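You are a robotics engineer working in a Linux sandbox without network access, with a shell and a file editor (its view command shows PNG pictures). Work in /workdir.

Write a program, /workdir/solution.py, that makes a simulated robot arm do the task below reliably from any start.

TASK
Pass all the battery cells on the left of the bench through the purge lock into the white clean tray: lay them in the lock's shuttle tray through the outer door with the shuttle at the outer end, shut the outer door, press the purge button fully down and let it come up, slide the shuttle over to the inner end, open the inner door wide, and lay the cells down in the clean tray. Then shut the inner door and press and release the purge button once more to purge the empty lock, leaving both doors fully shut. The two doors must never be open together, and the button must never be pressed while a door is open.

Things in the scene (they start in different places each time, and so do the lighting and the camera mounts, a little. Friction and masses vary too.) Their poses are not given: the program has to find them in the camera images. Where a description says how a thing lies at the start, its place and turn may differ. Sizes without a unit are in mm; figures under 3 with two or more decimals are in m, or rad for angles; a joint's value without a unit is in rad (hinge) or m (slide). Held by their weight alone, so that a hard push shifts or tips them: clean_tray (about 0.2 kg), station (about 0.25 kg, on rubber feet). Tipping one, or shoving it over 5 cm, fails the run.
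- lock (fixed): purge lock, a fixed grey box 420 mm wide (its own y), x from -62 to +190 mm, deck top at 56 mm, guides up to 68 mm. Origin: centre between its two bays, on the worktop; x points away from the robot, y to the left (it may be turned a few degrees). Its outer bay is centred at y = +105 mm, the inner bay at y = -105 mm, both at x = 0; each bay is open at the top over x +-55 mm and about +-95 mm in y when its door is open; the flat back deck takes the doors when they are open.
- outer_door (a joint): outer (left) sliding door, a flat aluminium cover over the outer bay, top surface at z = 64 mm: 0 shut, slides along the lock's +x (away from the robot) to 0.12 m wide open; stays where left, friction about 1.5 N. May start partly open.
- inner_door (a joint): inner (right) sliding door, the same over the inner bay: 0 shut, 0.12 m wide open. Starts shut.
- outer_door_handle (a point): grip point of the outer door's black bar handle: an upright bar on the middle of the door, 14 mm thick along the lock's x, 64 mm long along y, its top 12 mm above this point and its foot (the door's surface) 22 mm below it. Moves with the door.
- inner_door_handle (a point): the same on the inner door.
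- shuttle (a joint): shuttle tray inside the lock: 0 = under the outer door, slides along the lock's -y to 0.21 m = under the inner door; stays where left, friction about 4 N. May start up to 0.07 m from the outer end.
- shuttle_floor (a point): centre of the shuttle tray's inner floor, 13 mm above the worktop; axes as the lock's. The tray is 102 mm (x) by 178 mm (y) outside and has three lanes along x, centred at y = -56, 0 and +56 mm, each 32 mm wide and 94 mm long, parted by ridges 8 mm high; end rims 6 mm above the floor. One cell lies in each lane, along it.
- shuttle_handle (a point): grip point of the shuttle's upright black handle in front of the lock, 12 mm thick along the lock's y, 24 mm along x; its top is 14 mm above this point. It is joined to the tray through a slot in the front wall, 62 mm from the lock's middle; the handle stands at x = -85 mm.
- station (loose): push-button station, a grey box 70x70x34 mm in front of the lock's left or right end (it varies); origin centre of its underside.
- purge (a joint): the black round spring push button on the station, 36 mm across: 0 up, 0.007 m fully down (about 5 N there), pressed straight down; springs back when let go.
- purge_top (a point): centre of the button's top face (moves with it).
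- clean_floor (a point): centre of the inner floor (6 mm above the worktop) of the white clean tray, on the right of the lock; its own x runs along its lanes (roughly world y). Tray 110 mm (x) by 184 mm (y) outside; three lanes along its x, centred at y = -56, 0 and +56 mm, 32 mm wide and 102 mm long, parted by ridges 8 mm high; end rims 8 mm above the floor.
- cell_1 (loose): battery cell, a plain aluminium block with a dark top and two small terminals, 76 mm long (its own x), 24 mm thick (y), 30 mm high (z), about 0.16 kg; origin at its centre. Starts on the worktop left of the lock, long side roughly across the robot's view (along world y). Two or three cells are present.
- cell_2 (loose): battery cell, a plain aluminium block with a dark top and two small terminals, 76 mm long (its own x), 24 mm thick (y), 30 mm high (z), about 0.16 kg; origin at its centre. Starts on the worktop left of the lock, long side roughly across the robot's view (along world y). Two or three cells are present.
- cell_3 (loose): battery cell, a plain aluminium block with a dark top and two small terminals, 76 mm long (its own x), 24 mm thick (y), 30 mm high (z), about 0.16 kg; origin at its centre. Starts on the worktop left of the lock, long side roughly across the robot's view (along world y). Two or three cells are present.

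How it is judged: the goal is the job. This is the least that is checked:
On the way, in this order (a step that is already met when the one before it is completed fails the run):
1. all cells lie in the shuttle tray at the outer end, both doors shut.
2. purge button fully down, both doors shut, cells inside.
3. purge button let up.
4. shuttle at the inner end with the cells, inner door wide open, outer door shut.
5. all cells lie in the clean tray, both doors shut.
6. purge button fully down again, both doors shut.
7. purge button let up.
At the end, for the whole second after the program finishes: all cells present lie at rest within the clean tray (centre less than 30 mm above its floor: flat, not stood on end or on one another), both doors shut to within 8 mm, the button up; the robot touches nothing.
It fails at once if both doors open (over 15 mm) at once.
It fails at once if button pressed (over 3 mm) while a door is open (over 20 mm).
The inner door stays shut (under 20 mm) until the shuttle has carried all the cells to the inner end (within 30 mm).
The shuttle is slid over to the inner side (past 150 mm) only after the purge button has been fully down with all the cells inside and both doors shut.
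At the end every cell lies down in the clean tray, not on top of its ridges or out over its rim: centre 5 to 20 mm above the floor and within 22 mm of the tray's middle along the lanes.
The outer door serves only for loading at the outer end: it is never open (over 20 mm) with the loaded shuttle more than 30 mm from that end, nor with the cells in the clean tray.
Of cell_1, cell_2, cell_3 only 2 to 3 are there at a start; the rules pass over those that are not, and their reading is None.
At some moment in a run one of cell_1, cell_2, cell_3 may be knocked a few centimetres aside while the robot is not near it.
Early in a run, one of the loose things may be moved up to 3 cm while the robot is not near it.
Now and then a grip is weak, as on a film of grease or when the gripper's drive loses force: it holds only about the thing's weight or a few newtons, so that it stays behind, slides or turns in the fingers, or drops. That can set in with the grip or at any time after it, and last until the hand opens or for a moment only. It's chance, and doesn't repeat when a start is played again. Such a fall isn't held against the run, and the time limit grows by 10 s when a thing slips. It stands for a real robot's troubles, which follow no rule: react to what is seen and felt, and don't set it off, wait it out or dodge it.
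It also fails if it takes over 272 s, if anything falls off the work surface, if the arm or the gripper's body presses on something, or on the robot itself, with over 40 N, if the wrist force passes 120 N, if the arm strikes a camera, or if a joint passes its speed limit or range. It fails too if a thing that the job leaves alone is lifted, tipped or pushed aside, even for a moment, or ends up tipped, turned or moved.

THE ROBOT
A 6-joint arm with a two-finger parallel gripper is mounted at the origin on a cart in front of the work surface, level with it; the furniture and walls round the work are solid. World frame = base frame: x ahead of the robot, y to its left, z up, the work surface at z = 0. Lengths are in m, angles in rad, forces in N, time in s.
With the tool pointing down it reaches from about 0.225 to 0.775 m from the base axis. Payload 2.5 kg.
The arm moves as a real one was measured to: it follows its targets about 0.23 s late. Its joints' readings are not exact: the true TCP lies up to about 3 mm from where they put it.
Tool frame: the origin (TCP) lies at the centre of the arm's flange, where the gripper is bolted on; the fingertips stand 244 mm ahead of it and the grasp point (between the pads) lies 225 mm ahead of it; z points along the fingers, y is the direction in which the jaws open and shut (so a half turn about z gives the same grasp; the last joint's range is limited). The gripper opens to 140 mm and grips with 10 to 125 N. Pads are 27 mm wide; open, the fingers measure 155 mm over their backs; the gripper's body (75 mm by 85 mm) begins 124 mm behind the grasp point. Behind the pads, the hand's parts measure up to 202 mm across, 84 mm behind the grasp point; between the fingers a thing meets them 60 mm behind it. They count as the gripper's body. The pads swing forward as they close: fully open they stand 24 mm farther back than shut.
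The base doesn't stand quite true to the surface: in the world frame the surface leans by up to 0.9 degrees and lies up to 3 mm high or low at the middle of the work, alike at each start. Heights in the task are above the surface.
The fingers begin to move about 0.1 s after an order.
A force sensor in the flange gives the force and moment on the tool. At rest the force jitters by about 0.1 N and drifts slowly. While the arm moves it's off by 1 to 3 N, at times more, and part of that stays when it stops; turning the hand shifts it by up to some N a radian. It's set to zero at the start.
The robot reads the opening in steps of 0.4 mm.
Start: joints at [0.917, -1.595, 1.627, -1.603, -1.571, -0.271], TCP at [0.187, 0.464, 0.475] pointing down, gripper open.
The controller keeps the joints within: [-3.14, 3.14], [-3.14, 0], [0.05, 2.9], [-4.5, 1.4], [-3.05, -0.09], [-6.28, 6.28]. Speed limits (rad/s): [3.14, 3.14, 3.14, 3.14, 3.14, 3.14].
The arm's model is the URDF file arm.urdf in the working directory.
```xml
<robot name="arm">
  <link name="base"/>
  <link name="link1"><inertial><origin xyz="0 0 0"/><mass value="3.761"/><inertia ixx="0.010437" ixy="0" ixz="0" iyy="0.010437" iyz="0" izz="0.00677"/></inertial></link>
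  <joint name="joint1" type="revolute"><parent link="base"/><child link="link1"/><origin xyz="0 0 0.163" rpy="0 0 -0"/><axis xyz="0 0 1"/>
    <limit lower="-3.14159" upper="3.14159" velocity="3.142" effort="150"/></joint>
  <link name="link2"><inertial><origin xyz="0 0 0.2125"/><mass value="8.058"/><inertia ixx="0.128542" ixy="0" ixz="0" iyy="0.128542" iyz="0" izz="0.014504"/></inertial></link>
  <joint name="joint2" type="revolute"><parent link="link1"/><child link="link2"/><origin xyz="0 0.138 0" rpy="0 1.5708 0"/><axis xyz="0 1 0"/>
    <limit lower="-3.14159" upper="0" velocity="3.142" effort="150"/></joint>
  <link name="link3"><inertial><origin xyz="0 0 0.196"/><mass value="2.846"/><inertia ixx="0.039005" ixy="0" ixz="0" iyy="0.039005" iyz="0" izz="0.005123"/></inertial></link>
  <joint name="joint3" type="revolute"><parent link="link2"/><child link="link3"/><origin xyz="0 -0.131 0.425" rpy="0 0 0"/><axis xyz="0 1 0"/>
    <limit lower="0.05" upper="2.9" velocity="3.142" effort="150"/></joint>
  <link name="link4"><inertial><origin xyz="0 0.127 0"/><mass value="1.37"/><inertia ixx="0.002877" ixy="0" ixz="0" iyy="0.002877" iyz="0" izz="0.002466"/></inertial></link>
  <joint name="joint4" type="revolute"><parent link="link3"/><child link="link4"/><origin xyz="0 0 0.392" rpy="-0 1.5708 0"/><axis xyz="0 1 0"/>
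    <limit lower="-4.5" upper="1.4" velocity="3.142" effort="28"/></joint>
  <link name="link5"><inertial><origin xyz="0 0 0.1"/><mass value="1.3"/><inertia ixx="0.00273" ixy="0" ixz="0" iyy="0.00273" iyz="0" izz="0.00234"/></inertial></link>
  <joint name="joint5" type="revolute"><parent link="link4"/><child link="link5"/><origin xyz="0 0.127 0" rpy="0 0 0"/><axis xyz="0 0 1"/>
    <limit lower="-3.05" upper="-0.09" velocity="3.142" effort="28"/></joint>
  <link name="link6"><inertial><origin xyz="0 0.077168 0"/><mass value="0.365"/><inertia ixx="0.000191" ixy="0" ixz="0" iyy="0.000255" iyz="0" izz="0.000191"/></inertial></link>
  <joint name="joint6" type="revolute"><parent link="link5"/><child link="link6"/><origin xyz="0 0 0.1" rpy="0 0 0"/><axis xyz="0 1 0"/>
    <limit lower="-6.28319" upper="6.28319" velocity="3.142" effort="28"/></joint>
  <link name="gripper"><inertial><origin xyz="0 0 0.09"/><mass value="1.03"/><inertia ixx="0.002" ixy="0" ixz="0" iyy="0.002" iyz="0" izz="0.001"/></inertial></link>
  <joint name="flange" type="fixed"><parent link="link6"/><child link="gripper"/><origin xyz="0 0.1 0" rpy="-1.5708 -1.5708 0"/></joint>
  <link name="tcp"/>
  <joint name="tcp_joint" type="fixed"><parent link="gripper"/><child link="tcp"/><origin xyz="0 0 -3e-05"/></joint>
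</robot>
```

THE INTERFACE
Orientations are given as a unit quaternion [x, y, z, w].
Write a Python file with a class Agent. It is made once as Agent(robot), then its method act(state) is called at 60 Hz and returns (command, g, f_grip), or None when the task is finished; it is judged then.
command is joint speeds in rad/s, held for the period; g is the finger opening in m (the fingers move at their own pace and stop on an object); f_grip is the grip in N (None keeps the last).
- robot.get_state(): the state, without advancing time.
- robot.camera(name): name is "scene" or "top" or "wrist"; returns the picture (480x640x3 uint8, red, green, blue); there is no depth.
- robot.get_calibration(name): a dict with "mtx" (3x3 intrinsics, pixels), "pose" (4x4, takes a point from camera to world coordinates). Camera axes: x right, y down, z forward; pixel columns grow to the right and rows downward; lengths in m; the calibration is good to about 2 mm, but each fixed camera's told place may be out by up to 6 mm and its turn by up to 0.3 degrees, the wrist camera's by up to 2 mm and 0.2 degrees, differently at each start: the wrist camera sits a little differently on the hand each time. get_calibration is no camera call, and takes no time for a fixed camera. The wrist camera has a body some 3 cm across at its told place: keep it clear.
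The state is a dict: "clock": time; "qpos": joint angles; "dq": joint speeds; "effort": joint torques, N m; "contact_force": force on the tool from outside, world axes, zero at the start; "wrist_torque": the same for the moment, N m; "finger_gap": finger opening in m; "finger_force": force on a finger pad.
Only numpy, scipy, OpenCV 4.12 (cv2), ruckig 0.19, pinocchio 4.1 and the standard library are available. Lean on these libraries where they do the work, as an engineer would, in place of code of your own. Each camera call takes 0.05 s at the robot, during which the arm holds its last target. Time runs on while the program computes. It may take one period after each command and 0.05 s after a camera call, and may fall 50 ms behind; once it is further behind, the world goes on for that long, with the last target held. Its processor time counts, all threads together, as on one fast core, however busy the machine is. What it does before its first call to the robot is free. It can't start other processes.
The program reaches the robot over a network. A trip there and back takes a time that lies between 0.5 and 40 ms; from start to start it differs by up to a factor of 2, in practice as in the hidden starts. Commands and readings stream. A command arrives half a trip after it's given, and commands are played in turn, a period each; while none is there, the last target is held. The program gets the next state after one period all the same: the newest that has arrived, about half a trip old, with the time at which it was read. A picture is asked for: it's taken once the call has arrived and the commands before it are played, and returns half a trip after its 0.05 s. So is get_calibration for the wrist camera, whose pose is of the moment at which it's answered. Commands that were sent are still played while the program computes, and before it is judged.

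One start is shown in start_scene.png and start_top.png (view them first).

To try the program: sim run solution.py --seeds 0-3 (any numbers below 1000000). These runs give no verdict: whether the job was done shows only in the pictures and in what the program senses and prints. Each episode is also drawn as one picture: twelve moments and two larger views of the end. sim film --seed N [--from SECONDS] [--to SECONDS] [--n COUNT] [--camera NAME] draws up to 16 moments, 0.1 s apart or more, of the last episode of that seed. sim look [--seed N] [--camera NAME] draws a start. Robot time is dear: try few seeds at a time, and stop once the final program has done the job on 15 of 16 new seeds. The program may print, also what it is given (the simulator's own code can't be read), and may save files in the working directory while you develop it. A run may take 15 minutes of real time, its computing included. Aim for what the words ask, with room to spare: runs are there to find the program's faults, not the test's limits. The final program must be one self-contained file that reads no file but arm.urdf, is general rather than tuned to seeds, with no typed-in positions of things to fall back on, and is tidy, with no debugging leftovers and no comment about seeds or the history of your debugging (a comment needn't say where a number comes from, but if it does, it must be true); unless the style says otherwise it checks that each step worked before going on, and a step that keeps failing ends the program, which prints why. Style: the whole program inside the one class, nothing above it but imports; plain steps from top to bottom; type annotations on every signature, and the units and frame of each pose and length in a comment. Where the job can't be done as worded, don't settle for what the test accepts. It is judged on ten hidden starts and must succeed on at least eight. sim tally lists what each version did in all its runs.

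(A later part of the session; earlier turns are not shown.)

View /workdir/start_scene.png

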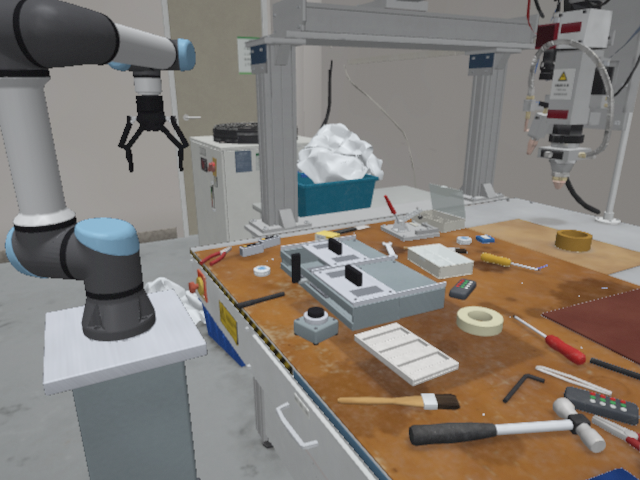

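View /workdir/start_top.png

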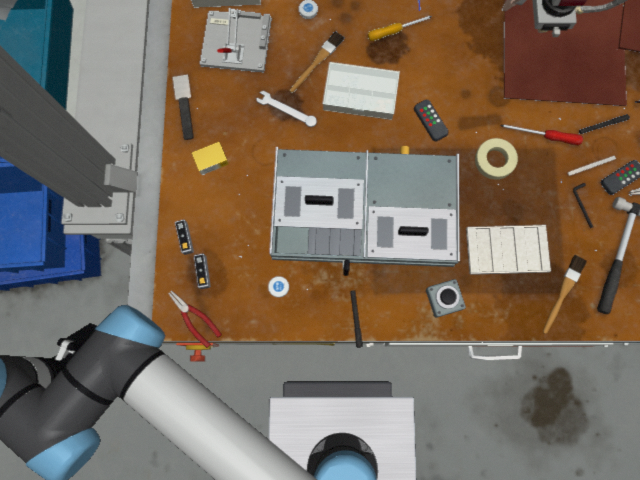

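```bash
cd /workdir && wc -l solution.py && cat solution.py | head -520
```

```bash
cd /workdir && cat solution.py | tail -n +521; sim tally | tail -20
```

```text
882 solution.py
from collections.abc import Callable, Generator, Sequence
from typing import Any

import cv2
import numpy as np
import pinocchio as pin
import ruckig
from scipy.optimize import least_squares


class Agent:
    """Passes the battery cells through the purge lock into the clean tray.

    Every pose is [x, y, z, yaw] in m and rad, in the world frame unless its comment names another;
    numbers given to `_at` are m and rad in the frame of its first argument. A cell's pose is that
    of the middle of its top. The hand always points down: its pose is that of the shut fingertips,
    and its jaws move along that pose's y. Each step is a generator that yields once per control
    period; a step that keeps failing raises RuntimeError, which ends the program.
    """

    Steps = Generator[None, None, Any]
    View = tuple[np.ndarray, np.ndarray]  # picture, 3x4 projection from world m to pixels
    Sketch = Sequence[tuple[float, float, float, float, int, int]]

    PERIOD = 1 / 60        # s
    LEAD = 0.10            # s by which targets are sent ahead, against the arm's lag
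    TRIES = 3
    OUTER, INNER = 0, 1
    SIDES = ("outer", "inner")

    # The hand, m.
    FINGERS = 0.244        # from the flange to the shut fingertips, along the tool's z
    WIDE = 0.14            # finger opening that leaves the wrist camera's view free
    PAD_GIVE = 0.0023      # by which the finger gap reads less than a gripped cell's size
    CLEAR = 0.125          # world z at which the fingertips, even with a cell, pass over the handles

    # Heights above the worktop, m.
    TRAY_FLOOR = 0.006
    SHUTTLE_FLOOR = 0.013
    TRAY_TOP = 0.014
    DECK_TOP = 0.056
    BUTTON_TOP = 0.058
    DOOR_TOP = 0.064
    GUIDE_TOP = 0.068
    HANDLE_GRIP = 0.075    # of the fingertips on any handle
    CARRY = 0.095          # of the fingertips as they take a cell over the guides
    HANDLE_TOP = 0.096     # of the shuttle's handle

    # Other sizes, m.
    BAY_PITCH = 0.21       # between the bays along the lock's y, also the shuttle's travel
    DOOR_TRAVEL = 0.12     # along the lock's x
    HANDLE_X = -0.085      # of the shuttle's handle in the lock's frame
    RIDGE = 0.008          # above either tray's floor
    LANES = (-0.056, 0.0, 0.056)  # y in either tray's frame
    CELL_LENGTH, CELL_WIDTH, CELL_HEIGHT = 0.076, 0.024, 0.030
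    CELL_GRIP = 0.012      # from a cell's underside up to the fingertips, clear of the ridges

    # Sketches of things seen from above, as patches painted in order, in the thing's own frame:
    # (x mm, y mm, size along x mm, size along y mm or 0 for a disc, grey level, edge), where edge
    # is +1 or -1 if the patch is lighter or darker than its surround, and 0 if it isn't fitted.
    DOOR = ((0, 0, 118, 196, 215, 0), (0, 0, 16, 66, 40, 0),
            (0, 60, 70, 36, 180, 0), (0, -60, 70, 36, 180, 0),
            (45, 87, 6, 0, 100, -1), (45, -87, 6, 0, 100, -1),
            (-45, 87, 6, 0, 100, -1), (-45, -87, 6, 0, 100, -1))
    HANDLE = ((0, 0, 32, 36, 150, 0), (0, 0, 24, 12, 50, -1))
    BUTTON = ((0, 0, 58, 58, 160, 0), (0, 0, 48, 0, 220, 0), (0, 0, 35, 0, 60, -1))
    TRAY = ((0, 0, 130, 204, 50, 0), (0, 0, 110, 184, 220, 1))
    CELL = ((0, 0, 76, 24, 215, 0), (0, 0, 69.6, 19.6, 70, -1),
            (24.4, 0, 12.4, 10.3, 200, 1), (-24.4, 0, 12.4, 10.3, 200, 1), (0, 0, 6, 0, 200, 1))

    # What the cameras have shown.
    bays: list[np.ndarray]   # world poses of the bays' centres on the worktop, outer and inner
    doors: list[float]       # m by which the doors are open along the lock's x, outer and inner
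    shuttle: np.ndarray      # world pose of the shuttle's floor
    tray: np.ndarray         # world pose of the clean tray's top
    button: np.ndarray       # world pose of the button's top
    cells: list[np.ndarray]  # world poses at which the cells were last known to be

    def __init__(self, robot: Any) -> None:
        self.robot = robot
        self.model = pin.buildModelFromUrdf("arm.urdf")
        self.data = self.model.createData()
        self.tcp = self.model.getFrameId("tcp")
        self.state = robot.get_state()
        self.joints = np.array(self.state["qpos"])  # rad, the targets sent so far
        self.hand = self._measured_hand()           # world pose the hand is told to have
        self.speed = np.zeros(4)                    # its rate of change, m/s and rad/s
        self.opening, self.grip = self.WIDE, 20.0   # m, N
        self.load = 0.0                             # m, finger gap on the held cell, else 0
        self.hemmed_in = 0                          # times that no grasp on a cell had room
        self.felt: list[np.ndarray] = []            # world poses of cells that were laid by feel
        camera = np.append(robot.get_calibration("wrist")["pose"][:3, 3], 0.0)  # world pose
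        self.camera_ahead = self._within(self.hand, camera)[0]  # m along the hand's x
        self.camera_shift = np.zeros(3)             # m in the tool frame, corrects the camera's place
        self.steps = self._job()

    def act(self, state: dict[str, Any]) -> tuple[np.ndarray, float, float] | None:
        """Joint speeds (rad/s), finger opening (m) and grip (N) for one period; None at the end."""
        self.state = state
        try:
            next(self.steps)
        except StopIteration:
            return None
        except RuntimeError as reason:
            self._say(f"stopped: {reason}")
            return None
        goal = self._joints_for(self.hand + self.LEAD * self.speed)     # rad
        command = np.clip((goal - self.joints) / self.PERIOD, -2.5, 2.5)  # rad/s
        self.joints = self.joints + command * self.PERIOD
        return command, self.opening, self.grip

    # ------------------------------------------------------------------ the job

    def _job(self) -> Steps:
        self._survey()
        yield from self._measure_lock()

        yield from self._slide_shuttle(self.OUTER)
        yield from self._slide_door(self.OUTER, self.DOOR_TRAVEL)
        yield from self._load_shuttle()
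        yield from self._slide_door(self.OUTER, 0.0)
        yield from self._purge()

        yield from self._slide_shuttle(self.INNER)
        yield from self._slide_door(self.INNER, self.DOOR_TRAVEL)
        yield from self._fill("clean tray", self._see_tray)
        yield from self._slide_door(self.INNER, 0.0)

        # Before and after the last purge, put back any cell that was knocked out of its lane.
        yield from self._fill("clean tray", self._see_tray)
        yield from self._purge()
        yield from self._fill("clean tray", self._see_tray)
        self._say(f"done: {len(self.cells)} cells lie in the clean tray")

    def _say(self, news: str) -> None:
        print(f"{self.state['clock']:.1f} s: {news}")

    def _survey(self) -> None:
        """Find the lock in the top camera's picture, and the other things round it."""
        view = self._view("top")
        ray = np.linalg.solve(view[1][:, [0, 1, 3]], [320, 240, 1])
        middle = np.array([*ray[:2] / ray[2], self.DOOR_TOP, 0.0])  # world pose, mid-picture
        doors = self._find(view, self.DOOR, middle, 0.4, 0.27, pixel=0.002)[:2]
        if len(doors) < 2:
            raise RuntimeError("the top camera doesn't show the lock's two doors")
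        self._set_lock(*(doors if doors[0][1] > doors[1][1] else doors[::-1]))

        lock = self._at(self.bays[self.INNER], y=self.BAY_PITCH / 2)  # world poses, as are the next
        right = self._at(lock, y=-0.35, z=self.TRAY_TOP)
        front = self._at(lock, x=-0.15, z=self.BUTTON_TOP)
        trays = self._find(view, self.TRAY, right, 0.2, np.pi / 2, pixel=0.002)
        buttons = self._find(view, self.BUTTON, front, 0.35, 0.0, least=0.85)
        self.cells = self._find_on_bench(view)
        if not (trays and buttons and 2 <= len(self.cells) <= 3):
            raise RuntimeError(f"the top camera shows {len(trays)} clean trays, "
                               f"{len(buttons)} buttons and {len(self.cells)} cells")
        self.tray, self.button = trays[0], buttons[0]

    def _measure_lock(self) -> Steps:
        """Measure the lock from close by, and with it the wrist camera's place on the hand.

        An error in the camera's place turns with the hand, so it shows as a shift of the inner
        door between two pictures taken a quarter turn apart.
        """
        first = yield from self._see_door(self.INNER, np.pi / 2, 0.0)  # world pose
        first_axes = self._tool_axes(self.hand[3])[:2, :2]
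        inner = yield from self._see_door(self.INNER, 0.0, 0.0)        # world pose
        axes = self._tool_axes(self.hand[3])[:2, :2]
        self.camera_shift[:2] = np.linalg.solve(first_axes - axes, inner[:2] - first[:2])
        inner[:2] += axes @ self.camera_shift[:2]
        outer = yield from self._see_door(self.OUTER, 0.0, self.doors[self.OUTER])  # world pose
        self._set_lock(outer, inner)

    def _set_lock(self, outer: np.ndarray, inner: np.ndarray) -> None:
        """Place the bays by the world poses of the doors' tops, the inner door being shut."""
        inner_bay = np.array([*inner[:2], inner[2] - self.DOOR_TOP, (outer[3] + inner[3]) / 2])
        self.bays = [self._at(inner_bay, y=self.BAY_PITCH, z=outer[2] - inner[2]), inner_bay]
        self.doors = [self._within(self.bays[self.OUTER], outer)[0], 0.0]
        # The shuttle is first looked for near the outer end of its travel.
        self.shuttle = self._at(self.bays[self.OUTER], y=-0.03, z=self.SHUTTLE_FLOOR)

    # ------------------------------------------------------------------ doors, shuttle and button

    def _slide_door(self, side: int, goal: float) -> Steps:
        """Slide a door to its stop at `goal` m open, along the lock's x."""
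        bay = self.bays[side]  # world pose
        for _ in range(self.TRIES):
            stopped = yield from self._drag(
                self._at(bay, self.doors[side], 0.0, self.HANDLE_GRIP, np.pi / 2),
                self._at(bay, goal, 0.0, self.HANDLE_GRIP, np.pi / 2), goal > 0)
            door = yield from self._see_door(side, np.pi / 2, goal)  # world pose
            self.doors[side] = self._within(bay, door)[0]
            if stopped and abs(self.doors[side] - goal) < 0.005:
                break
        else:
            raise RuntimeError(f"the {self.SIDES[side]} door won't reach its stop at "
                               f"{goal * 1000:.0f} mm: it is {self.doors[side] * 1000:.0f} mm open")
        # A door at its stop shows best where its bay, and the shuttle in it, lie along the lock's x.
        self.bays[side], self.doors[side] = self._at(bay, x=self.doors[side] - goal), goal
        self.shuttle = self._at(self.shuttle, x=-self._within(self.bays[side], self.shuttle)[0])

    def _slide_shuttle(self, side: int) -> Steps:
        """Slide the shuttle to its stop under one of the doors."""
        goal = self._at(self.bays[side], self.HANDLE_X, 0.0, self.HANDLE_GRIP)         # world pose
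        handle = yield from self._see_handle(self._at(self.shuttle, x=self.HANDLE_X))  # world pose
        for _ in range(self.TRIES):
            stopped = yield from self._drag(handle, goal, side == self.INNER)
            handle = yield from self._see_handle(goal)
            if stopped and self._apart(handle, goal) < 0.006:
                break
        else:
            raise RuntimeError(f"the shuttle won't reach the {self.SIDES[side]} end: "
                               f"it is {self._apart(handle, goal) * 1000:.0f} mm off")
        self.shuttle = self._at(handle, -self.HANDLE_X, 0.0, self.SHUTTLE_FLOOR - self.HANDLE_GRIP)
        if side == self.INNER:
            self.cells = [cell + self.bays[self.INNER] - self.bays[self.OUTER] for cell in self.cells]

    def _drag(self, handle: np.ndarray, goal: np.ndarray, rightwards: bool) -> Steps:
        """Grip a handle and take it from one world pose of the hand to another, on to its stop.

        It moves along the hand's -y if `rightwards`, else +y. Returns whether the stop was felt.
        """
        onwards = -1.0 if rightwards else 1.0
        if not (yield from self._reach(handle, opening=0.044, slow=0.027)):
            return False
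        yield from self._jaws(0.0, 20.0)
        yield from self._feel(self._at(goal, y=-0.005 * onwards), speed=0.12, force=20.0)
        stopped = yield from self._feel(self._at(goal, y=0.008 * onwards), speed=0.01, force=8.0)
        yield from self._jaws(0.044, 20.0)
        return stopped

    def _purge(self) -> Steps:
        """Press the button through its spring's travel down to its stop, and let it come up."""
        for _ in range(self.TRIES):
            top = self._at(self._worktop(self.button), z=self.BUTTON_TOP)  # world pose
            buttons = self._find((yield from self._look(top)), self.BUTTON, top, 0.07, 0.0)
            if not buttons:
                continue
            self.button = buttons[0]
            top = self._at(self._worktop(self.button), z=self.BUTTON_TOP)
            if not (yield from self._reach(self._at(top, z=0.006), opening=0.0, slow=0.0)):
                continue
            yield from self._feel(self._at(top, z=-0.006), speed=0.01, force=2.0)
            touched = self.hand[2]  # m, world z
            stopped = yield from self._feel(self._at(top, z=-0.016), speed=0.007, force=9.0)
            travel = touched - self.hand[2]  # m
            yield from self._rest(0.4)
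            yield from self._move(self._at(top, z=0.01), speed=0.05)
            if stopped and travel > 0.002:
                return
        raise RuntimeError("the purge button can't be found or won't go fully down")

    # ------------------------------------------------------------------ cells

    def _load_shuttle(self) -> Steps:
        """Fill the shuttle until the top camera shows no cell left on the bench."""
        for _ in range(self.TRIES):
            yield from self._fill("shuttle", self._see_shuttle)
            left = [cell for cell in self._find_on_bench(self._view("top"))  # world poses
                    if self._alone(cell, self.cells, 0.04)]
            if not left:
                return
            self.cells += left
        raise RuntimeError("cells keep showing on the bench after the shuttle was filled")

    def _fill(self, name: str, see: Callable[[], Steps]) -> Steps:
        """Move cells into the lanes of the tray that `see` shows until they all lie there."""
        for _ in range(len(self.cells) + 2 * self.TRIES):
            floor, seen = yield from see()  # world poses; a lane's is that of a cell lying in it
            lanes = [self._at(floor, y=y, z=self.CELL_HEIGHT) for y in self.LANES]
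            laid = [lane for lane in lanes
                    if any(self._lies_in(lane, cell) for cell in seen + self.felt)]
            if len(laid) >= len(self.cells):
                self.cells = laid
                return

            waiting = list(self.cells)
            for lane in laid:
                waiting.pop(self._nearest(waiting, lane))
            place = waiting.pop(self._nearest(waiting, floor))
            cell, tumbled = yield from self._locate(place, laid + waiting)
            if tumbled or self._apart(cell, place) > 0.02:
                self._say("a cell has tumbled" if tumbled else "a cell has been moved")
            others = laid + [other for other in seen if self._apart(other, cell) > 0.015]
            lane = self._free_lane(lanes, others, cell)
            self.cells = laid + waiting + [(yield from self._transfer(cell, tumbled, lane))]
        raise RuntimeError(f"the cells keep failing to get into the lanes of the {name}")

    def _lies_in(self, lane: np.ndarray, cell: np.ndarray) -> bool:
        """Whether a cell lies on a lane's floor, by their world poses."""
        x, y, z, yaw = np.abs(self._within(lane, cell))  # m and rad in the lane's frame
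        return x < 0.0145 and y + np.sin(yaw) * self.CELL_LENGTH / 2 < 0.0058 and z < 0.0055

    def _free_lane(self, lanes: list[np.ndarray], others: list[np.ndarray],
                   cell: np.ndarray) -> np.ndarray:
        """Of the lanes with room the one farthest from a cell, so that no later cell crosses it.

        All are world poses.
        """
        room = [min([0.047] + [self._apart(lane, other) for other in others]) for lane in lanes]  # m
        return lanes[np.lexsort(([self._apart(lane, cell) for lane in lanes], room))[-1]]

    def _locate(self, place: np.ndarray, known: list[np.ndarray]) -> Steps:
        """Look round `place` for a cell other than the known ones; all are world poses.

        Returns its pose, and whether it has tumbled so that its terminals don't face up.
        """
        ground = self._ground(place) or self._worktop(place)[2] + self.TRAY_FLOOR  # m, world z
        lying = (self.CELL_WIDTH + self.CELL_HEIGHT) / 2  # m, a tumbled cell's height within 3 mm
        for x, y in ((0, 0), (0, -0.07), (-0.1, 0), (0.1, 0), (0, 0.07)):  # m along the lock's axes
            centre = self._raised(self._at(self._worktop(place), x, y), ground)
            view = yield from self._look(centre)
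            if self._apart(centre, self.button) < 0.12:  # the station may have been moved
                top = self._at(self._worktop(self.button), z=self.BUTTON_TOP)
                self.button = (self._find(view, self.BUTTON, top, 0.045, 0.0) + [self.button])[0]
            upright = self._find_cells(view, centre)
            new = [cell for cell in upright if self._alone(cell, known, 0.015)]
            if new:
                return new[self._nearest(new, place)], False
            for cell in self._search_tumbled(view, self._at(centre, z=lying), 0.13):
                under = self._ground(cell)  # m, world z
                if under is not None and self._alone(cell, known + upright, 0.02):
                    cell = self._raised(cell, under + lying)
                    closer = self._search_tumbled((yield from self._look(cell)), cell, 0.012)
                    cell = self._folded(closer[0] if closer else cell)
                    return self._raised(cell, under + self.CELL_HEIGHT), True
        raise RuntimeError(f"no cell can be found near x = {place[0]:.3f} m, y = {place[1]:.3f} m")

    def _transfer(self, cell: np.ndarray, tumbled: bool, lane: np.ndarray) -> Steps:
        """Take a cell to a lane; returns the place it was last known to be at. All are world poses."""
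        if not (yield from self._grasp(cell, tumbled)):
            return cell
        grasp = self.hand                         # world pose
        x, _, z, yaw = self._within(grasp, cell)  # m and rad in the hand's frame
        squared = self._at(grasp, x, 0.0, z, round(yaw / (np.pi / 2)) * np.pi / 2)  # by the pads
        hold = self._within(squared, grasp)       # the hand's pose in the cell's frame

        # A tumbled cell that isn't gripped flat by its sides goes to the deck first, to lie flat.
        sizes = np.array([self.CELL_WIDTH, self.CELL_HEIGHT])  # m
        skewed = tumbled and np.abs(sizes - self.PAD_GIVE - self.load).min() > 0.001
        goal = self._at(self._deck(), z=self.CELL_HEIGHT) if skewed else lane  # world pose
        route = self._route(grasp, self._at(goal, *hold))

        # Lift it; if the grip is giving way, put it back for a new one.
        if (yield from self._carry(route[0])):
            return (yield from self._let_go())
        shown = yield from self._see_hold(hold)   # the hand's pose in the cell's frame
        slid = shown is not None and shown[2] > hold[2] + 0.006
        if slid or self.state["finger_force"] < self.grip / 2:
            self._say("the grip is giving way")
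            yield from self._lower(grasp, slow=0.04)
            return (yield from self._let_go())

        # Carry it higher by as much as it hangs lower than it should, or may do if it has turned.
        spare = max(0.0, (hold if shown is None else shown)[2] + self.CELL_HEIGHT - self.CELL_GRIP)  # m
        if shown is None and not tumbled:
            spare += 0.02
        for waypoint in route[1:]:
            if (yield from self._carry(self._at(waypoint, z=spare))):
                return (yield from self._let_go())

        shown = yield from self._see_hold(hold)
        if shown is not None:
            yield from self._lower(self._at(goal, *shown), slow=0.034)
        elif skewed or not tumbled:
            yield from self._lower(self._at(goal, *hold), slow=0.045)
        elif (yield from self._seat(lane, hold)):
            self.felt.append(lane)
        return (yield from self._let_go())

    def _grasp(self, cell: np.ndarray, tumbled: bool) -> Steps:
        """Grip a cell at a world pose, in another way each time the fingers meet something."""
        width = self.CELL_HEIGHT if tumbled else self.CELL_WIDTH      # m
        middle = self._at(cell, z=self.CELL_GRIP - self.CELL_HEIGHT)  # world pose of the hand
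        ends = self._by_the_ends(middle)                              # world pose of the hand
        ways = ((middle, width, 0.016), (ends, self.CELL_LENGTH, 0.012),
                (self._at(ends, x=0.008), self.CELL_LENGTH, 0.012),
                (self._at(ends, x=-0.008), self.CELL_LENGTH, 0.012), (middle, width, 0.026),
                (self._at(middle, x=0.022), width, 0.014), (self._at(middle, x=-0.022), width, 0.014))
        for grasp, size, play in ways:  # world pose of the hand, m to be gripped, m more to open
            tips = [self._at(grasp, x, side * ((size + play) / 2 + 0.0075))  # their outer corners
                    for x in (-0.0135, 0.0135) for side in (-1, 1)]
            if any(self._ground(tip) is None for tip in tips):
                continue  # a finger would land on a wall of the lock, or on the button
            slow = max(self._worktop(cell)[2] + self.GUIDE_TOP + 0.003 - grasp[2], 0.025)  # m
            if not (yield from self._reach(grasp, size + play, slow)):
                if self.hand[2] > grasp[2] + 0.007:
                    continue
                yield from self._move(self._at(self.hand, z=0.002))  # deep enough: just ease off
            gap = yield from self._jaws(0.0, 40.0)  # m
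            if size - 0.012 < gap < size + 0.007:
                self.load = gap
                return True
            yield from self._jaws(size + play, 20.0)
            return False

        self.hemmed_in += 1
        if self.hemmed_in > 1:
            raise RuntimeError(f"the fingers find no room round the cell at x = {cell[0]:.3f} m, "
                               f"y = {cell[1]:.3f} m")
        return False

    def _by_the_ends(self, middle: np.ndarray) -> np.ndarray:
        """The grasp on a cell's ends, inside a bay's walls, for one across its middle: world poses."""
        for bay in self.bays:
            x, y, z, yaw = self._within(bay, middle)  # m and rad in the bay's frame
            if abs(x) < 0.02 and abs(y) < 0.1 and abs(yaw) < 0.25:
                middle = self._at(bay, x / 4, np.clip(y, -0.078, 0.078), z)
        # A little lower, since the pads stand farther back at this opening.
        return self._at(middle, z=-0.004, yaw=-np.copysign(np.pi / 2, middle[3]))

    def _route(self, start: np.ndarray, end: np.ndarray) -> list[np.ndarray]:
        """World poses of the hand between two grasps: into the lock from its side, and low."""
        route = [start, end]
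        x, y, _, _ = self._within(self.bays[self.OUTER], start)  # m in the outer bay's frame
        if abs(x) > 0.04 and y > 0:
            route.insert(1, np.append(self._at(self.bays[self.OUTER], y=0.15)[:3], end[3]))

        handles = [self._at(self.shuttle, x=self.HANDLE_X)]  # world poses
        for bay, door in zip(self.bays, self.doors):
            handles += [self._at(bay, door, -0.025), self._at(bay, door, 0.025)]
        free = all(self._alone(pose, handles, 0.065)
                   for leg in zip(route, route[1:]) for pose in np.linspace(*leg, 20))
        height = self._worktop(self.shuttle)[2] + self.CARRY if free else self.CLEAR  # m, world z
        return [self._raised(pose, max(height, start[2] + 0.03, end[2] + 0.03)) for pose in route]

    def _carry(self, goal: np.ndarray) -> Steps:
        """Move the hand with a cell to a world pose; True if the cell was lost on the way."""
        return (yield from self._move(goal, speed=0.18, acceleration=0.8, until=self._lost))

    def _lower(self, goal: np.ndarray, slow: float) -> Steps:
        """Lower the hand over a world pose, the last `slow` m slowly, until its cell touches."""
        yield from self._carry(self._raised(goal, self.hand[2]))
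        if self.hand[2] > goal[2] + slow + 0.001:
            yield from self._feel(self._at(goal, z=slow), speed=0.08, force=8.0)
        yield from self._feel(self._at(goal, z=-0.012), speed=0.02, force=4.0)

    def _seat(self, lane: np.ndarray, hold: np.ndarray) -> Steps:
        """Feel a tumbled cell into a lane, where it sinks lower than on a ridge; True if it did.

        On its side it has only 1 mm to spare either way. `lane` is a world pose, `hold` the
        hand's pose in the cell's frame.
        """
        trays = [self.shuttle, self.tray]
        inwards = np.copysign(1.0, self._within(lane, trays[self._nearest(trays, lane)])[1])
        yield from self._lower(self._at(self._at(lane, y=0.008 * inwards), *hold), slow=0.035)
        ridge = self.hand[2]  # m, world z
        for y in (0.0, 0.0014, -0.0014, 0.0028, -0.0028, 0.0):  # m in the lane's frame
            yield from self._carry(self._raised(self.hand, ridge + 0.004))
            probe = self._raised(self._at(self._at(lane, y=y), *hold), ridge)  # world pose
            yield from self._lower(probe, slow=0.035)
            if self._lost() or self.hand[2] < ridge - 0.7 * self.RIDGE:
                return not self._lost()
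        return False

    def _lost(self) -> bool:
        """Whether the fingers have closed in since they gripped a cell."""
        return self.state["finger_gap"] < self.load - 0.009

    def _let_go(self) -> Steps:
        """Open the fingers a little; returns the hand's world pose."""
        if self._lost():
            self._say("a cell has slipped out of the fingers")
        opening, self.load = self.load + 0.014, 0.0  # m
        yield from self._jaws(opening, 20.0)
        return self.hand

    # ------------------------------------------------------------------ looking

    def _see_door(self, side: int, turn: float, expected: float) -> Steps:
        """World pose of the top of a door thought to be `expected` m open along the lock's x.

        The hand is turned `turn` rad in the lock's frame.
        """
        door = self._at(self.bays[side], expected, 0.0, self.DOOR_TOP)
        for _ in range(self.TRIES):
            view = yield from self._look(self._at(door, yaw=turn))
            found = self._find(view, self.DOOR, door, 0.14, 0.0, pixel=0.002, gauge=True)
            if found:
                return found[0]
            door = (self._search(view, self.DOOR, door, 0.14, 0.0, 0.002) + [door])[0]
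        raise RuntimeError(f"the {self.SIDES[side]} door can't be seen")

    def _see_handle(self, expected: np.ndarray) -> Steps:
        """World pose for gripping the shuttle's handle, first looked for at world pose `expected`."""
        outer, inner = (self._at(bay, x=self.HANDLE_X) for bay in self.bays)
        for place in (expected, outer, (outer + inner) / 2, inner):
            handles = self._find_handles((yield from self._look(place)), place)
            if handles:
                return handles[0]
        raise RuntimeError("the shuttle's handle can't be seen")

    def _see_shuttle(self) -> Steps:
        """World poses of the shuttle's floor, made sure to be at the outer end, and of its cells."""
        for _ in range(self.TRIES):
            view = yield from self._look(self.shuttle)
            expected = self._at(self.shuttle, x=self.HANDLE_X)
            if not self._alone(expected, self._find_handles(view, expected), 0.004):
                return self.shuttle, self._find_cells(view, self.shuttle)
            yield from self._slide_shuttle(self.OUTER)
        raise RuntimeError("the shuttle won't stay at the outer end")

    def _see_tray(self) -> Steps:
        """World poses of the clean tray's floor and of its cells."""
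        for _ in range(self.TRIES):
            top = self._raised(self.tray, self._worktop(self.tray)[2] + self.TRAY_TOP)
            view = yield from self._look(top)
            found = self._find(view, self.TRAY, top, 0.07, 0.36, pixel=0.002)
            if found:
                self.tray = found[0]
                floor = self._at(self.tray, z=-self.RIDGE)
                return floor, self._find_cells(view, floor)
        raise RuntimeError("the clean tray can't be seen")

    def _see_hold(self, hold: np.ndarray) -> Steps:
        """The hand's pose in the held cell's frame, expected near `hold`; None if no top shows."""
        yield from self._settle()
        expected = self._at(self._at(self.hand, z=-0.006, yaw=-hold[3]), *-hold[:3])  # world pose
        found = self._find(self._view("wrist"), self.CELL, expected, 0.015, 0.0, gauge=True)
        return self._within(found[0], self.hand) if found else None
```

```text

    def _look(self, place: np.ndarray) -> Steps:
        """The wrist camera's view from straight over a world pose, the hand turned to its yaw."""
        yield from self._rise()
        self.opening = self.WIDE
        yield from self._move(self._raised(self._at(place, x=-self.camera_ahead), self.CLEAR + 0.015))
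        yield from self._settle()
        return self._view("wrist")

    def _view(self, name: str) -> View:
        """Take a picture; for the wrist camera the arm must be at rest."""
        picture = self.robot.camera(name)
        calibration = self.robot.get_calibration(name)
        camera = np.array(calibration["pose"])  # 4x4 from the camera's frame to the world's, m
        if name == "wrist":
            camera[:3, 3] += self._tool_axes(self.hand[3]) @ self.camera_shift
        return picture, calibration["mtx"] @ np.linalg.inv(camera)[:3]

    # ------------------------------------------------------------------ finding things in a view

    def _find_handles(self, view: View, place: np.ndarray) -> list[np.ndarray]:
        """World poses for gripping what looks like the shuttle's handle near world pose `place`."""
        top, grasps = self._at(self._worktop(place), z=self.HANDLE_TOP), []
        for pose in self._find(view, self.HANDLE, top, 0.07, 0.0, least=0.4):
            x, y, _, _ = self._within(self.bays[self.OUTER], pose)  # m in the outer bay's frame
            if abs(x - self.HANDLE_X) < 0.02:
                foot = self._worktop(self._at(self.bays[self.OUTER], self.HANDLE_X, y))
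                grasps.append(self._at(foot, z=self.HANDLE_GRIP))
        return grasps

    def _find_on_bench(self, view: View) -> list[np.ndarray]:
        """World poses of the cells that the top camera's view shows on the left of the bench."""
        left = self._at(self.bays[self.OUTER], y=0.25, z=self.CELL_HEIGHT)
        return self._find(view, self.CELL, left, 0.38, np.pi / 2, pixel=0.0015)

    def _find_cells(self, view: View, floor: np.ndarray) -> list[np.ndarray]:
        """World poses of the upright cells that stand round the world pose `floor`."""
        centre = self._at(floor, z=self.CELL_HEIGHT)
        return self._find(view, self.CELL, centre, 0.13, np.pi / 2, gauge=True)

    def _find(self, view: View, sketch: Sketch, centre: np.ndarray, reach: float, turn: float,
              pixel: float = 0.001, gauge: bool = False, least: float = 0.7) -> list[np.ndarray]:
        """Exact world poses of the things that show a share `least` or more of a sketch's edges.

        The other arguments are those of `_search` and `_fit`.
        """
        poses = []
        for rough in self._search(view, sketch, centre, reach, turn, pixel)[:12]:
            pose, share = self._fit(view, sketch, rough, gauge)
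            strayed = self._apart(pose, rough) > 0.02 or abs(pose[2] - rough[2]) > 0.07  # m
            if share >= least and not strayed and self._alone(pose, poses, 0.02):
                poses.append(pose)
        return poses

    def _search(self, view: View, sketch: Sketch, centre: np.ndarray, reach: float,
                turn: float, pixel: float) -> list[np.ndarray]:
        """Rough world poses, best first, at which a sketch correlates with the view.

        They lie at the height of the world pose `centre`, within `reach` m and `turn` rad of it.
        The view is resampled from straight above at `pixel` m per pixel.
        """
        corner = self._outline(sketch[0]).min(axis=0)  # m in the thing's frame
        size = np.round(np.array(sketch[0][2:4]) / 1000 / pixel).astype(int)  # pixels
        fine = np.full(size[::-1] * 4, sketch[0][4], np.float32)
        for patch in sketch[1:]:
            corners = (self._outline(patch) - corner) / pixel * 4 - 0.5
            cv2.fillConvexPoly(fine, np.round(corners).astype(np.int32), patch[4])
        template = cv2.resize(fine, tuple(size), interpolation=cv2.INTER_AREA)
        template = cv2.GaussianBlur(template, (0, 0), 1.8)

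        shades, span, hits = self._shades(view, sketch), round(reach / pixel), []
        for yaw in np.linspace(-turn, turn, 2 * round(turn / 0.09) + 1):
            frame = self._at(centre, yaw=yaw)
            flat = self._flatten((shades, view[1]), frame, size + 2 * span, pixel)
            flat = cv2.GaussianBlur(flat, (0, 0), 1.5)
            scores = cv2.matchTemplate(flat, template, cv2.TM_CCOEFF_NORMED)
            hits += self._peaks(scores, 0.55, frame, pixel)
        return self._best(hits)

    def _search_tumbled(self, view: View, centre: np.ndarray, reach: float) -> list[np.ndarray]:
        """World poses, best first, of plain grey faces of a cell's size, edged on all four sides.

        They lie at the height of the world pose `centre`, within `reach` m of it. The view is
        resampled at 1 mm per pixel, so the whole numbers here are mm in the face's frame.
        """
        span, hits = round(reach * 1000), []
        picture = cv2.GaussianBlur(view[0].astype(np.float32), (0, 0), 0.7)

        def shifted(field: np.ndarray, x: int, y: int) -> np.ndarray:
            return field[45 + y:46 + y + 2 * span, 45 + x:46 + x + 2 * span]

        def contrast(slope: np.ndarray, side: tuple[int, int]) -> np.ndarray:
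            return cv2.transform(np.abs(cv2.blur(slope, side)), np.full((1, 3), 1 / 3))

        for yaw in np.linspace(-np.pi / 2, np.pi / 2, 48, endpoint=False):
            frame = self._at(centre, yaw=yaw)
            flat = self._flatten((picture, view[1]), frame, np.full(2, 2 * span + 91), 0.001)
            along, across = (cv2.Sobel(flat, -1, *order, scale=1 / 8) for order in ((1, 0), (0, 1)))

            # The weaker of two ends 72 to 79 mm apart, and of two flanks 22 to 33 mm apart.
            ends, flanks = contrast(along, (1, 17)), contrast(across, (31, 1))
            flanks = np.minimum(np.roll(flanks, 17, axis=1), np.roll(flanks, -17, axis=1))
            ends = np.max([np.minimum(shifted(ends, -half, 0), shifted(ends, half + odd, 0))
                           for half in range(36, 40) for odd in (0, 1)], axis=0)
            flanks = np.max([np.minimum(shifted(flanks, 0, -half), shifted(flanks, 0, half + odd))
                             for half in range(11, 17) for odd in (0, 1)], axis=0)
            edged = np.sqrt(np.minimum(ends, flanks) * np.sqrt(ends * flanks))

            # Between them the face must be unmarked and grey.
            marks = cv2.blur(contrast(along, (1, 5)) + contrast(across, (5, 1)), (63, 13))
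            red, _, blue = cv2.split(shifted(cv2.blur(flat, (63, 13)), 0, 0))
            grey = (blue > 110) & (blue > 0.85 * red)
            hits += self._peaks((edged - shifted(marks, 0, 0)) * grey, 2.5, frame, 0.001)
        return self._best(hits)

    def _fit(self, view: View, sketch: Sketch, pose: np.ndarray,
             gauge: bool) -> tuple[np.ndarray, float]:
        """Refine a world pose by laying a sketch's edges on the view's.

        With `gauge` its height is taken from the thing's size in the view, else it is kept.
        Returns the pose and the share of the sketch's edges that were found there.
        """
        points, tangents = [], []  # m and unit vectors in the thing's frame, lighter side on the left
        for patch in (patch for patch in sketch if patch[5]):
            corners = self._outline(patch)
            for start, side in zip(corners, np.roll(corners, -1, axis=0) - corners):
                length = np.linalg.norm(side)
                for share in np.linspace(0, 1, max(3, round(length / 0.003) + 1))[1:-1]:
                    points.append(start + share * side)
                    tangents.append(side / length * patch[5])
        points, tangents = np.array(points), np.array(tangents)
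        free = np.array([0.001, 0.001, 0.005 * gauge, 0.02])  # world m and rad per unit of change

        def misses(change: np.ndarray) -> np.ndarray:
            """Pixels by which the edges are missed; change[4] is how far blur spreads the light."""
            shown = self._pixels(view, pose + free * change[:4], points)
            across = np.sum((shown - edges) * normals, axis=1)[found]
            return np.append(across + change[4], 2 * change[4])

        shades = self._shades(view, sketch)
        for reach in (5, 3, 2):  # pixels searched on either side of an edge
            pixels = self._pixels(view, pose, points)
            along = self._pixels(view, pose, points + tangents * 0.001) - pixels
            normals = along[:, ::-1] * [1, -1] / np.linalg.norm(along, axis=1, keepdims=True)
            offsets = np.arange(-reach, reach + 0.1, 0.25)
            line = (pixels[:, None] + offsets[:, None] * normals[:, None]).astype(np.float32)
            step = normals[:, None].astype(np.float32) * 0.75
            slope = (cv2.remap(shades, line + step, None, cv2.INTER_CUBIC)
                     - cv2.remap(shades, line - step, None, cv2.INTER_CUBIC))
            steepest = slope.max(axis=1)
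            weights = np.clip(slope - 0.7 * steepest[:, None], 1e-6, None)
            edges = pixels + (weights @ offsets / weights.sum(axis=1))[:, None] * normals
            found = steepest > 8
            if found.sum() < 8:
                return pose, 0.0
            best = least_squares(misses, np.zeros(5), loss="cauchy", f_scale=reach / 6, max_nfev=20)
            pose = pose + free * best.x[:4]
        return pose, np.sum(np.abs(best.fun[:-1]) < 0.8) / len(points)

    def _shades(self, view: View, sketch: Sketch) -> np.ndarray:
        """Grey levels in which the sketched thing stands out from the brown worktop."""
        picture = view[0].astype(np.float32)
        return picture.min(axis=2) if sketch is self.TRAY else picture.max(axis=2)

    def _outline(self, patch: Sequence[float]) -> np.ndarray:
        """A patch's corners, anticlockwise, in m in its thing's frame."""
        x, y, length, width = np.array(patch[:4]) / 1000
        if width == 0:
            turns = np.linspace(0, 2 * np.pi, 24 if length > 0.01 else 8, endpoint=False)
            return np.c_[np.cos(turns), np.sin(turns)] * length / 2 + [x, y]
        return np.array([[1, 1], [-1, 1], [-1, -1], [1, -1]]) * [length / 2, width / 2] + [x, y]

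    def _pixels(self, view: View, pose: np.ndarray, points: np.ndarray) -> np.ndarray:
        """Where points (x, y in m in the frame of the world pose `pose`) appear in the view."""
        world = points @ self._turn(pose[3]).T + pose[:2]
        seen = np.c_[world, np.tile([pose[2], 1.0], (len(world), 1))] @ view[1].T
        return seen[:, :2] / seen[:, 2:]

    def _flatten(self, view: View, frame: np.ndarray, size: np.ndarray, pixel: float) -> np.ndarray:
        """The level plane round the world pose `frame`: `size` pixels of `pixel` m along its x, y."""
        plane = np.eye(4)[:, [0, 1, 3]]
        plane[:2, :2] = self._turn(frame[3]) * pixel
        plane[:3, 2] = self._at(frame, *((1 - size) / 2 * pixel))[:3]
        return cv2.warpPerspective(view[0], view[1] @ plane, tuple(size),
                                   flags=cv2.INTER_LINEAR | cv2.WARP_INVERSE_MAP)

    def _peaks(self, scores: np.ndarray, least: float, frame: np.ndarray,
               pixel: float) -> list[tuple[float, np.ndarray]]:
        """(score, world pose) of the peaks of a map, `pixel` m per pixel, round world pose `frame`."""
        span = len(scores) // 2
        peaks = np.argwhere((scores >= least) & (scores == cv2.dilate(scores, np.ones((9, 9)))))
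        return [(scores[row, col], self._at(frame, (col - span) * pixel, (row - span) * pixel))
                for row, col in peaks if np.hypot(row - span, col - span) <= span]

    def _best(self, hits: list[tuple[float, np.ndarray]]) -> list[np.ndarray]:
        """The world poses of (score, pose) pairs, best first, one for each thing."""
        poses = []
        for index in np.argsort([-score for score, _ in hits]):
            if self._alone(hits[index][1], poses, 0.02):
                poses.append(hits[index][1])
        return poses

    # ------------------------------------------------------------------ motion

    def _reach(self, goal: np.ndarray, opening: float, slow: float) -> Steps:
        """Come down on a world pose, the fingers `opening` m apart, the last `slow` m slowly.

        Returns False if something is in the way.
        """
        yield from self._rise()
        self.opening = opening
        yield from self._move(self._raised(goal, max(self.CLEAR, goal[2] + slow + 0.005)))
        blocked = yield from self._feel(self._at(goal, z=slow), speed=0.15, force=10.0)
        if slow and not blocked:
            blocked = yield from self._feel(goal, speed=0.025, force=5.0)
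        yield from self._settle()
        return not blocked

    def _rise(self) -> Steps:
        """Take the empty hand straight up to the clear height."""
        if self.hand[2] < self.CLEAR - 0.001:
            yield from self._move(self._raised(self.hand, self.CLEAR))

    def _feel(self, goal: np.ndarray, speed: float, force: float) -> Steps:
        """Move towards a world pose at `speed` m/s; True if stopped on the way.

        It stops when `force` N more than now resist, or when a held cell is lost.
        """
        way = (goal - self.hand)[:3] / max(np.linalg.norm((goal - self.hand)[:3]), 1e-6)
        before = yield from self._rest(0.25)  # N in the world frame

        def resisted() -> bool:
            return (before - self.state["contact_force"]) @ way > force or self._lost()

        return (yield from self._move(goal, speed, until=resisted))

    def _move(self, goal: np.ndarray, speed: float = 0.45, acceleration: float = 1.5,
              until: Callable[[], bool] | None = None) -> Steps:
        """Move the hand straight to a world pose (m/s, m/s^2); True if `until` cut the move short."""
        start, way = self.hand, goal - self.hand
        length = max(np.linalg.norm(way[:3]), abs(way[3]) * 0.25, 1e-6)  # m; 1 rad counts as 0.25 m
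        limits, profile = ruckig.InputParameter(1), ruckig.Trajectory(1)
        limits.target_position, limits.max_velocity = [length], [speed]
        limits.max_acceleration, limits.max_jerk = [acceleration], [6 * acceleration]
        ruckig.Ruckig(1).calculate(limits, profile)
        for time in np.arange(self.PERIOD, profile.duration, self.PERIOD):
            if until and until():
                self.hand, self.speed = self._measured_hand(), np.zeros(4)
                return True
            (done,), (rate,), _ = profile.at_time(time)
            self.hand, self.speed = start + way * done / length, way * rate / length
            yield
        self.hand, self.speed = goal, np.zeros(4)
        return False

    def _rest(self, seconds: float) -> Steps:
        """Hold still; returns the mean force on the tool at the end, N in the world frame."""
        forces = []
        for _ in range(round(seconds / self.PERIOD)):
            yield
            forces.append(self.state["contact_force"])
        return np.mean(forces[-4:], axis=0)

    def _settle(self) -> Steps:
        """Wait until the arm has come to rest."""
        angles = []  # rad
        while len(angles) < 15 or (np.ptp(angles[-5:], axis=0).max() > 3e-4 and len(angles) < 90):
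            yield
            angles.append(self.state["qpos"])

    def _jaws(self, opening: float, grip: float) -> Steps:
        """Order an opening (m) and a grip (N); returns the fingers' gap (m) once they stop."""
        self.opening, self.grip = opening, grip
        gaps = []
        while len(gaps) < 20 or (np.ptp(gaps[-6:]) > 0.0005 and len(gaps) < 120):
            yield
            gaps.append(self.state["finger_gap"])
        return gaps[-1]

    def _joints_for(self, hand: np.ndarray) -> np.ndarray:
        """Joint angles (rad) near the present targets that give the hand a world pose."""
        goal = pin.SE3(self._tool_axes(hand[3]), hand[:3] + [0, 0, self.FINGERS])
        joints = self.joints
        for _ in range(3):
            jacobian = pin.computeFrameJacobian(self.model, self.data, joints, self.tcp)
            pin.framesForwardKinematics(self.model, self.data, joints)
            error = pin.log6(self.data.oMf[self.tcp].actInv(goal)).vector
            joints = joints + np.linalg.solve(jacobian, error)
        return joints

    def _measured_hand(self) -> np.ndarray:
        """The hand's world pose by the joints' readings."""
        pin.framesForwardKinematics(self.model, self.data, np.array(self.state["qpos"]))
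        flange = self.data.oMf[self.tcp]
        axes = flange.rotation
        return np.append(flange.translation + self.FINGERS * axes[:, 2],
                         np.arctan2(axes[1, 0], axes[0, 0]))

    # ------------------------------------------------------------------ geometry

    def _worktop(self, pose: np.ndarray) -> np.ndarray:
        """World pose of the leaning worktop under a world pose, with the lock's yaw."""
        outer, inner = self.bays
        rise = (outer[2] - inner[2]) / self.BAY_PITCH * self._within(inner, pose)[1]  # m
        return np.array([pose[0], pose[1], inner[2] + rise, inner[3]])

    def _deck(self) -> np.ndarray:
        """World pose of the middle of the free deck behind the shut door."""
        return self._at(self.bays[np.argmin(self.doors)], x=0.125, z=self.DECK_TOP)

    def _ground(self, pose: np.ndarray) -> float | None:
        """World z (m) a cell at a world pose would rest on; None on a door, wall or the station."""
        for floor, ridge in ((self.shuttle, self.RIDGE), (self._deck(), 0.0),
                             (self._at(self.tray, z=-self.RIDGE), self.RIDGE)):
            x, y, _, yaw = self._within(floor, pose)  # m and rad in the floor's frame
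            if abs(x) < 0.055 and abs(y) < 0.095:
                off_lane = np.abs(y - np.array(self.LANES)).min()  # m
                astride = off_lane + abs(np.sin(yaw)) * self.CELL_LENGTH / 2 > 0.012
                return floor[2] + ridge * astride
        lock = self._at(self.bays[self.INNER], y=self.BAY_PITCH / 2)
        x, y, _, _ = self._within(lock, pose)  # m in the lock's frame
        if (-0.062 < x < 0.19 and abs(y) < 0.21) or self._apart(pose, self.button) < 0.04:
            return None
        return self._worktop(pose)[2]

    def _at(self, frame: np.ndarray, x: float = 0.0, y: float = 0.0, z: float = 0.0,
            yaw: float = 0.0) -> np.ndarray:
        """The world pose of a pose given (m, rad) in the frame of the world pose `frame`."""
        return frame + [*self._turn(frame[3]) @ [x, y], z, yaw]

    def _within(self, frame: np.ndarray, pose: np.ndarray) -> np.ndarray:
        """A world pose (m, rad) in the frame of the world pose `frame`."""
        way = pose - frame
        return np.append(way[:2] @ self._turn(frame[3]), way[2:])

    def _raised(self, pose: np.ndarray, z: float) -> np.ndarray:
        """A world pose moved to world height `z` m."""
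        return np.array([pose[0], pose[1], z, pose[3]])

    def _folded(self, pose: np.ndarray) -> np.ndarray:
        """A world pose with its yaw brought within a quarter turn of zero by half turns."""
        return np.append(pose[:3], (pose[3] + np.pi / 2) % np.pi - np.pi / 2)

    def _apart(self, one: np.ndarray, other: np.ndarray) -> float:
        """Level distance between two world poses, m."""
        return float(np.linalg.norm(one[:2] - other[:2]))

    def _alone(self, pose: np.ndarray, others: list[np.ndarray], distance: float) -> bool:
        """Whether a world pose is more than `distance` m from all the others."""
        return all(self._apart(pose, other) > distance for other in others)

    def _nearest(self, poses: list[np.ndarray], place: np.ndarray) -> int:
        """Index of the world pose nearest to the world pose `place`."""
        return int(np.argmin([self._apart(pose, place) for pose in poses]))

    def _tool_axes(self, yaw: float) -> np.ndarray:
        """Rotation from the tool frame to the world frame, the tool pointing down at `yaw` rad."""
        return pin.rpy.rpyToMatrix(np.pi, 0.0, yaw)

    def _turn(self, yaw: float) -> np.ndarray:
        """Level rotation by `yaw` rad."""
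        return np.array([[np.cos(yaw), -np.sin(yaw)], [np.sin(yaw), np.cos(yaw)]])
versions 1-2: 2 runs
version 3, dev/p2.py: 73 runs, on seeds 0-15,100-131,300,500-522,606; peak wrist force 0 N, highest fall 0 mm, largest shift of a thing to be left alone 0 mm
version 4, dev/t.py: 1 runs, on seeds 4; peak wrist force 40 N, highest fall 0 mm, largest shift of a thing to be left alone 0 mm
version 5, dev/t.py: 4 runs, on seeds 0-3; peak wrist force 32 N, highest fall 4 mm, largest shift of a thing to be left alone 0 mm
version 6, dev/t.py: 2 runs, on seeds 5-6; peak wrist force 65 N, highest fall 51 mm, largest shift of a thing to be left alone 0 mm
version 7, dev/t.py: 4 runs, on seeds 2-5; peak wrist force 26 N, highest fall 48 mm, largest shift of a thing to be left alone 0 mm
version 8, dev/t.py: 4 runs, on seeds 4-7; peak wrist force 57 N, highest fall 46 mm, largest shift of a thing to be left alone 10 mm
version 9, dev/t.py: 4 runs, on seeds 6,8,109,130; peak wrist force 2 N, highest fall 0 mm, largest shift of a thing to be left alone 0 mm
version 10, dev/t.py: 4 runs, on seeds 6,8,109,130; peak wrist force 39 N, highest fall 63 mm, largest shift of a thing to be left alone 2 mm
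version 11, dev/t.py: 1 runs, on seeds 130; peak wrist force 37 N, highest fall 27 mm, largest shift of a thing to be left alone 2 mm
version 12, dev/t.py: 4 runs, on seeds 200-203; peak wrist force 34 N, highest fall 0 mm, largest shift of a thing to be left alone 0 mm
version 13, solution.py: 16 runs, on seeds 300-315; peak wrist force 25 N, highest fall 15 mm, largest shift of a thing to be left alone 0 mm
version 14, solution.py as it stands: 8 runs, on seeds 300,600-606; peak wrist force 25 N, highest fall 0 mm, largest shift of a thing to be left alone 0 mm
```

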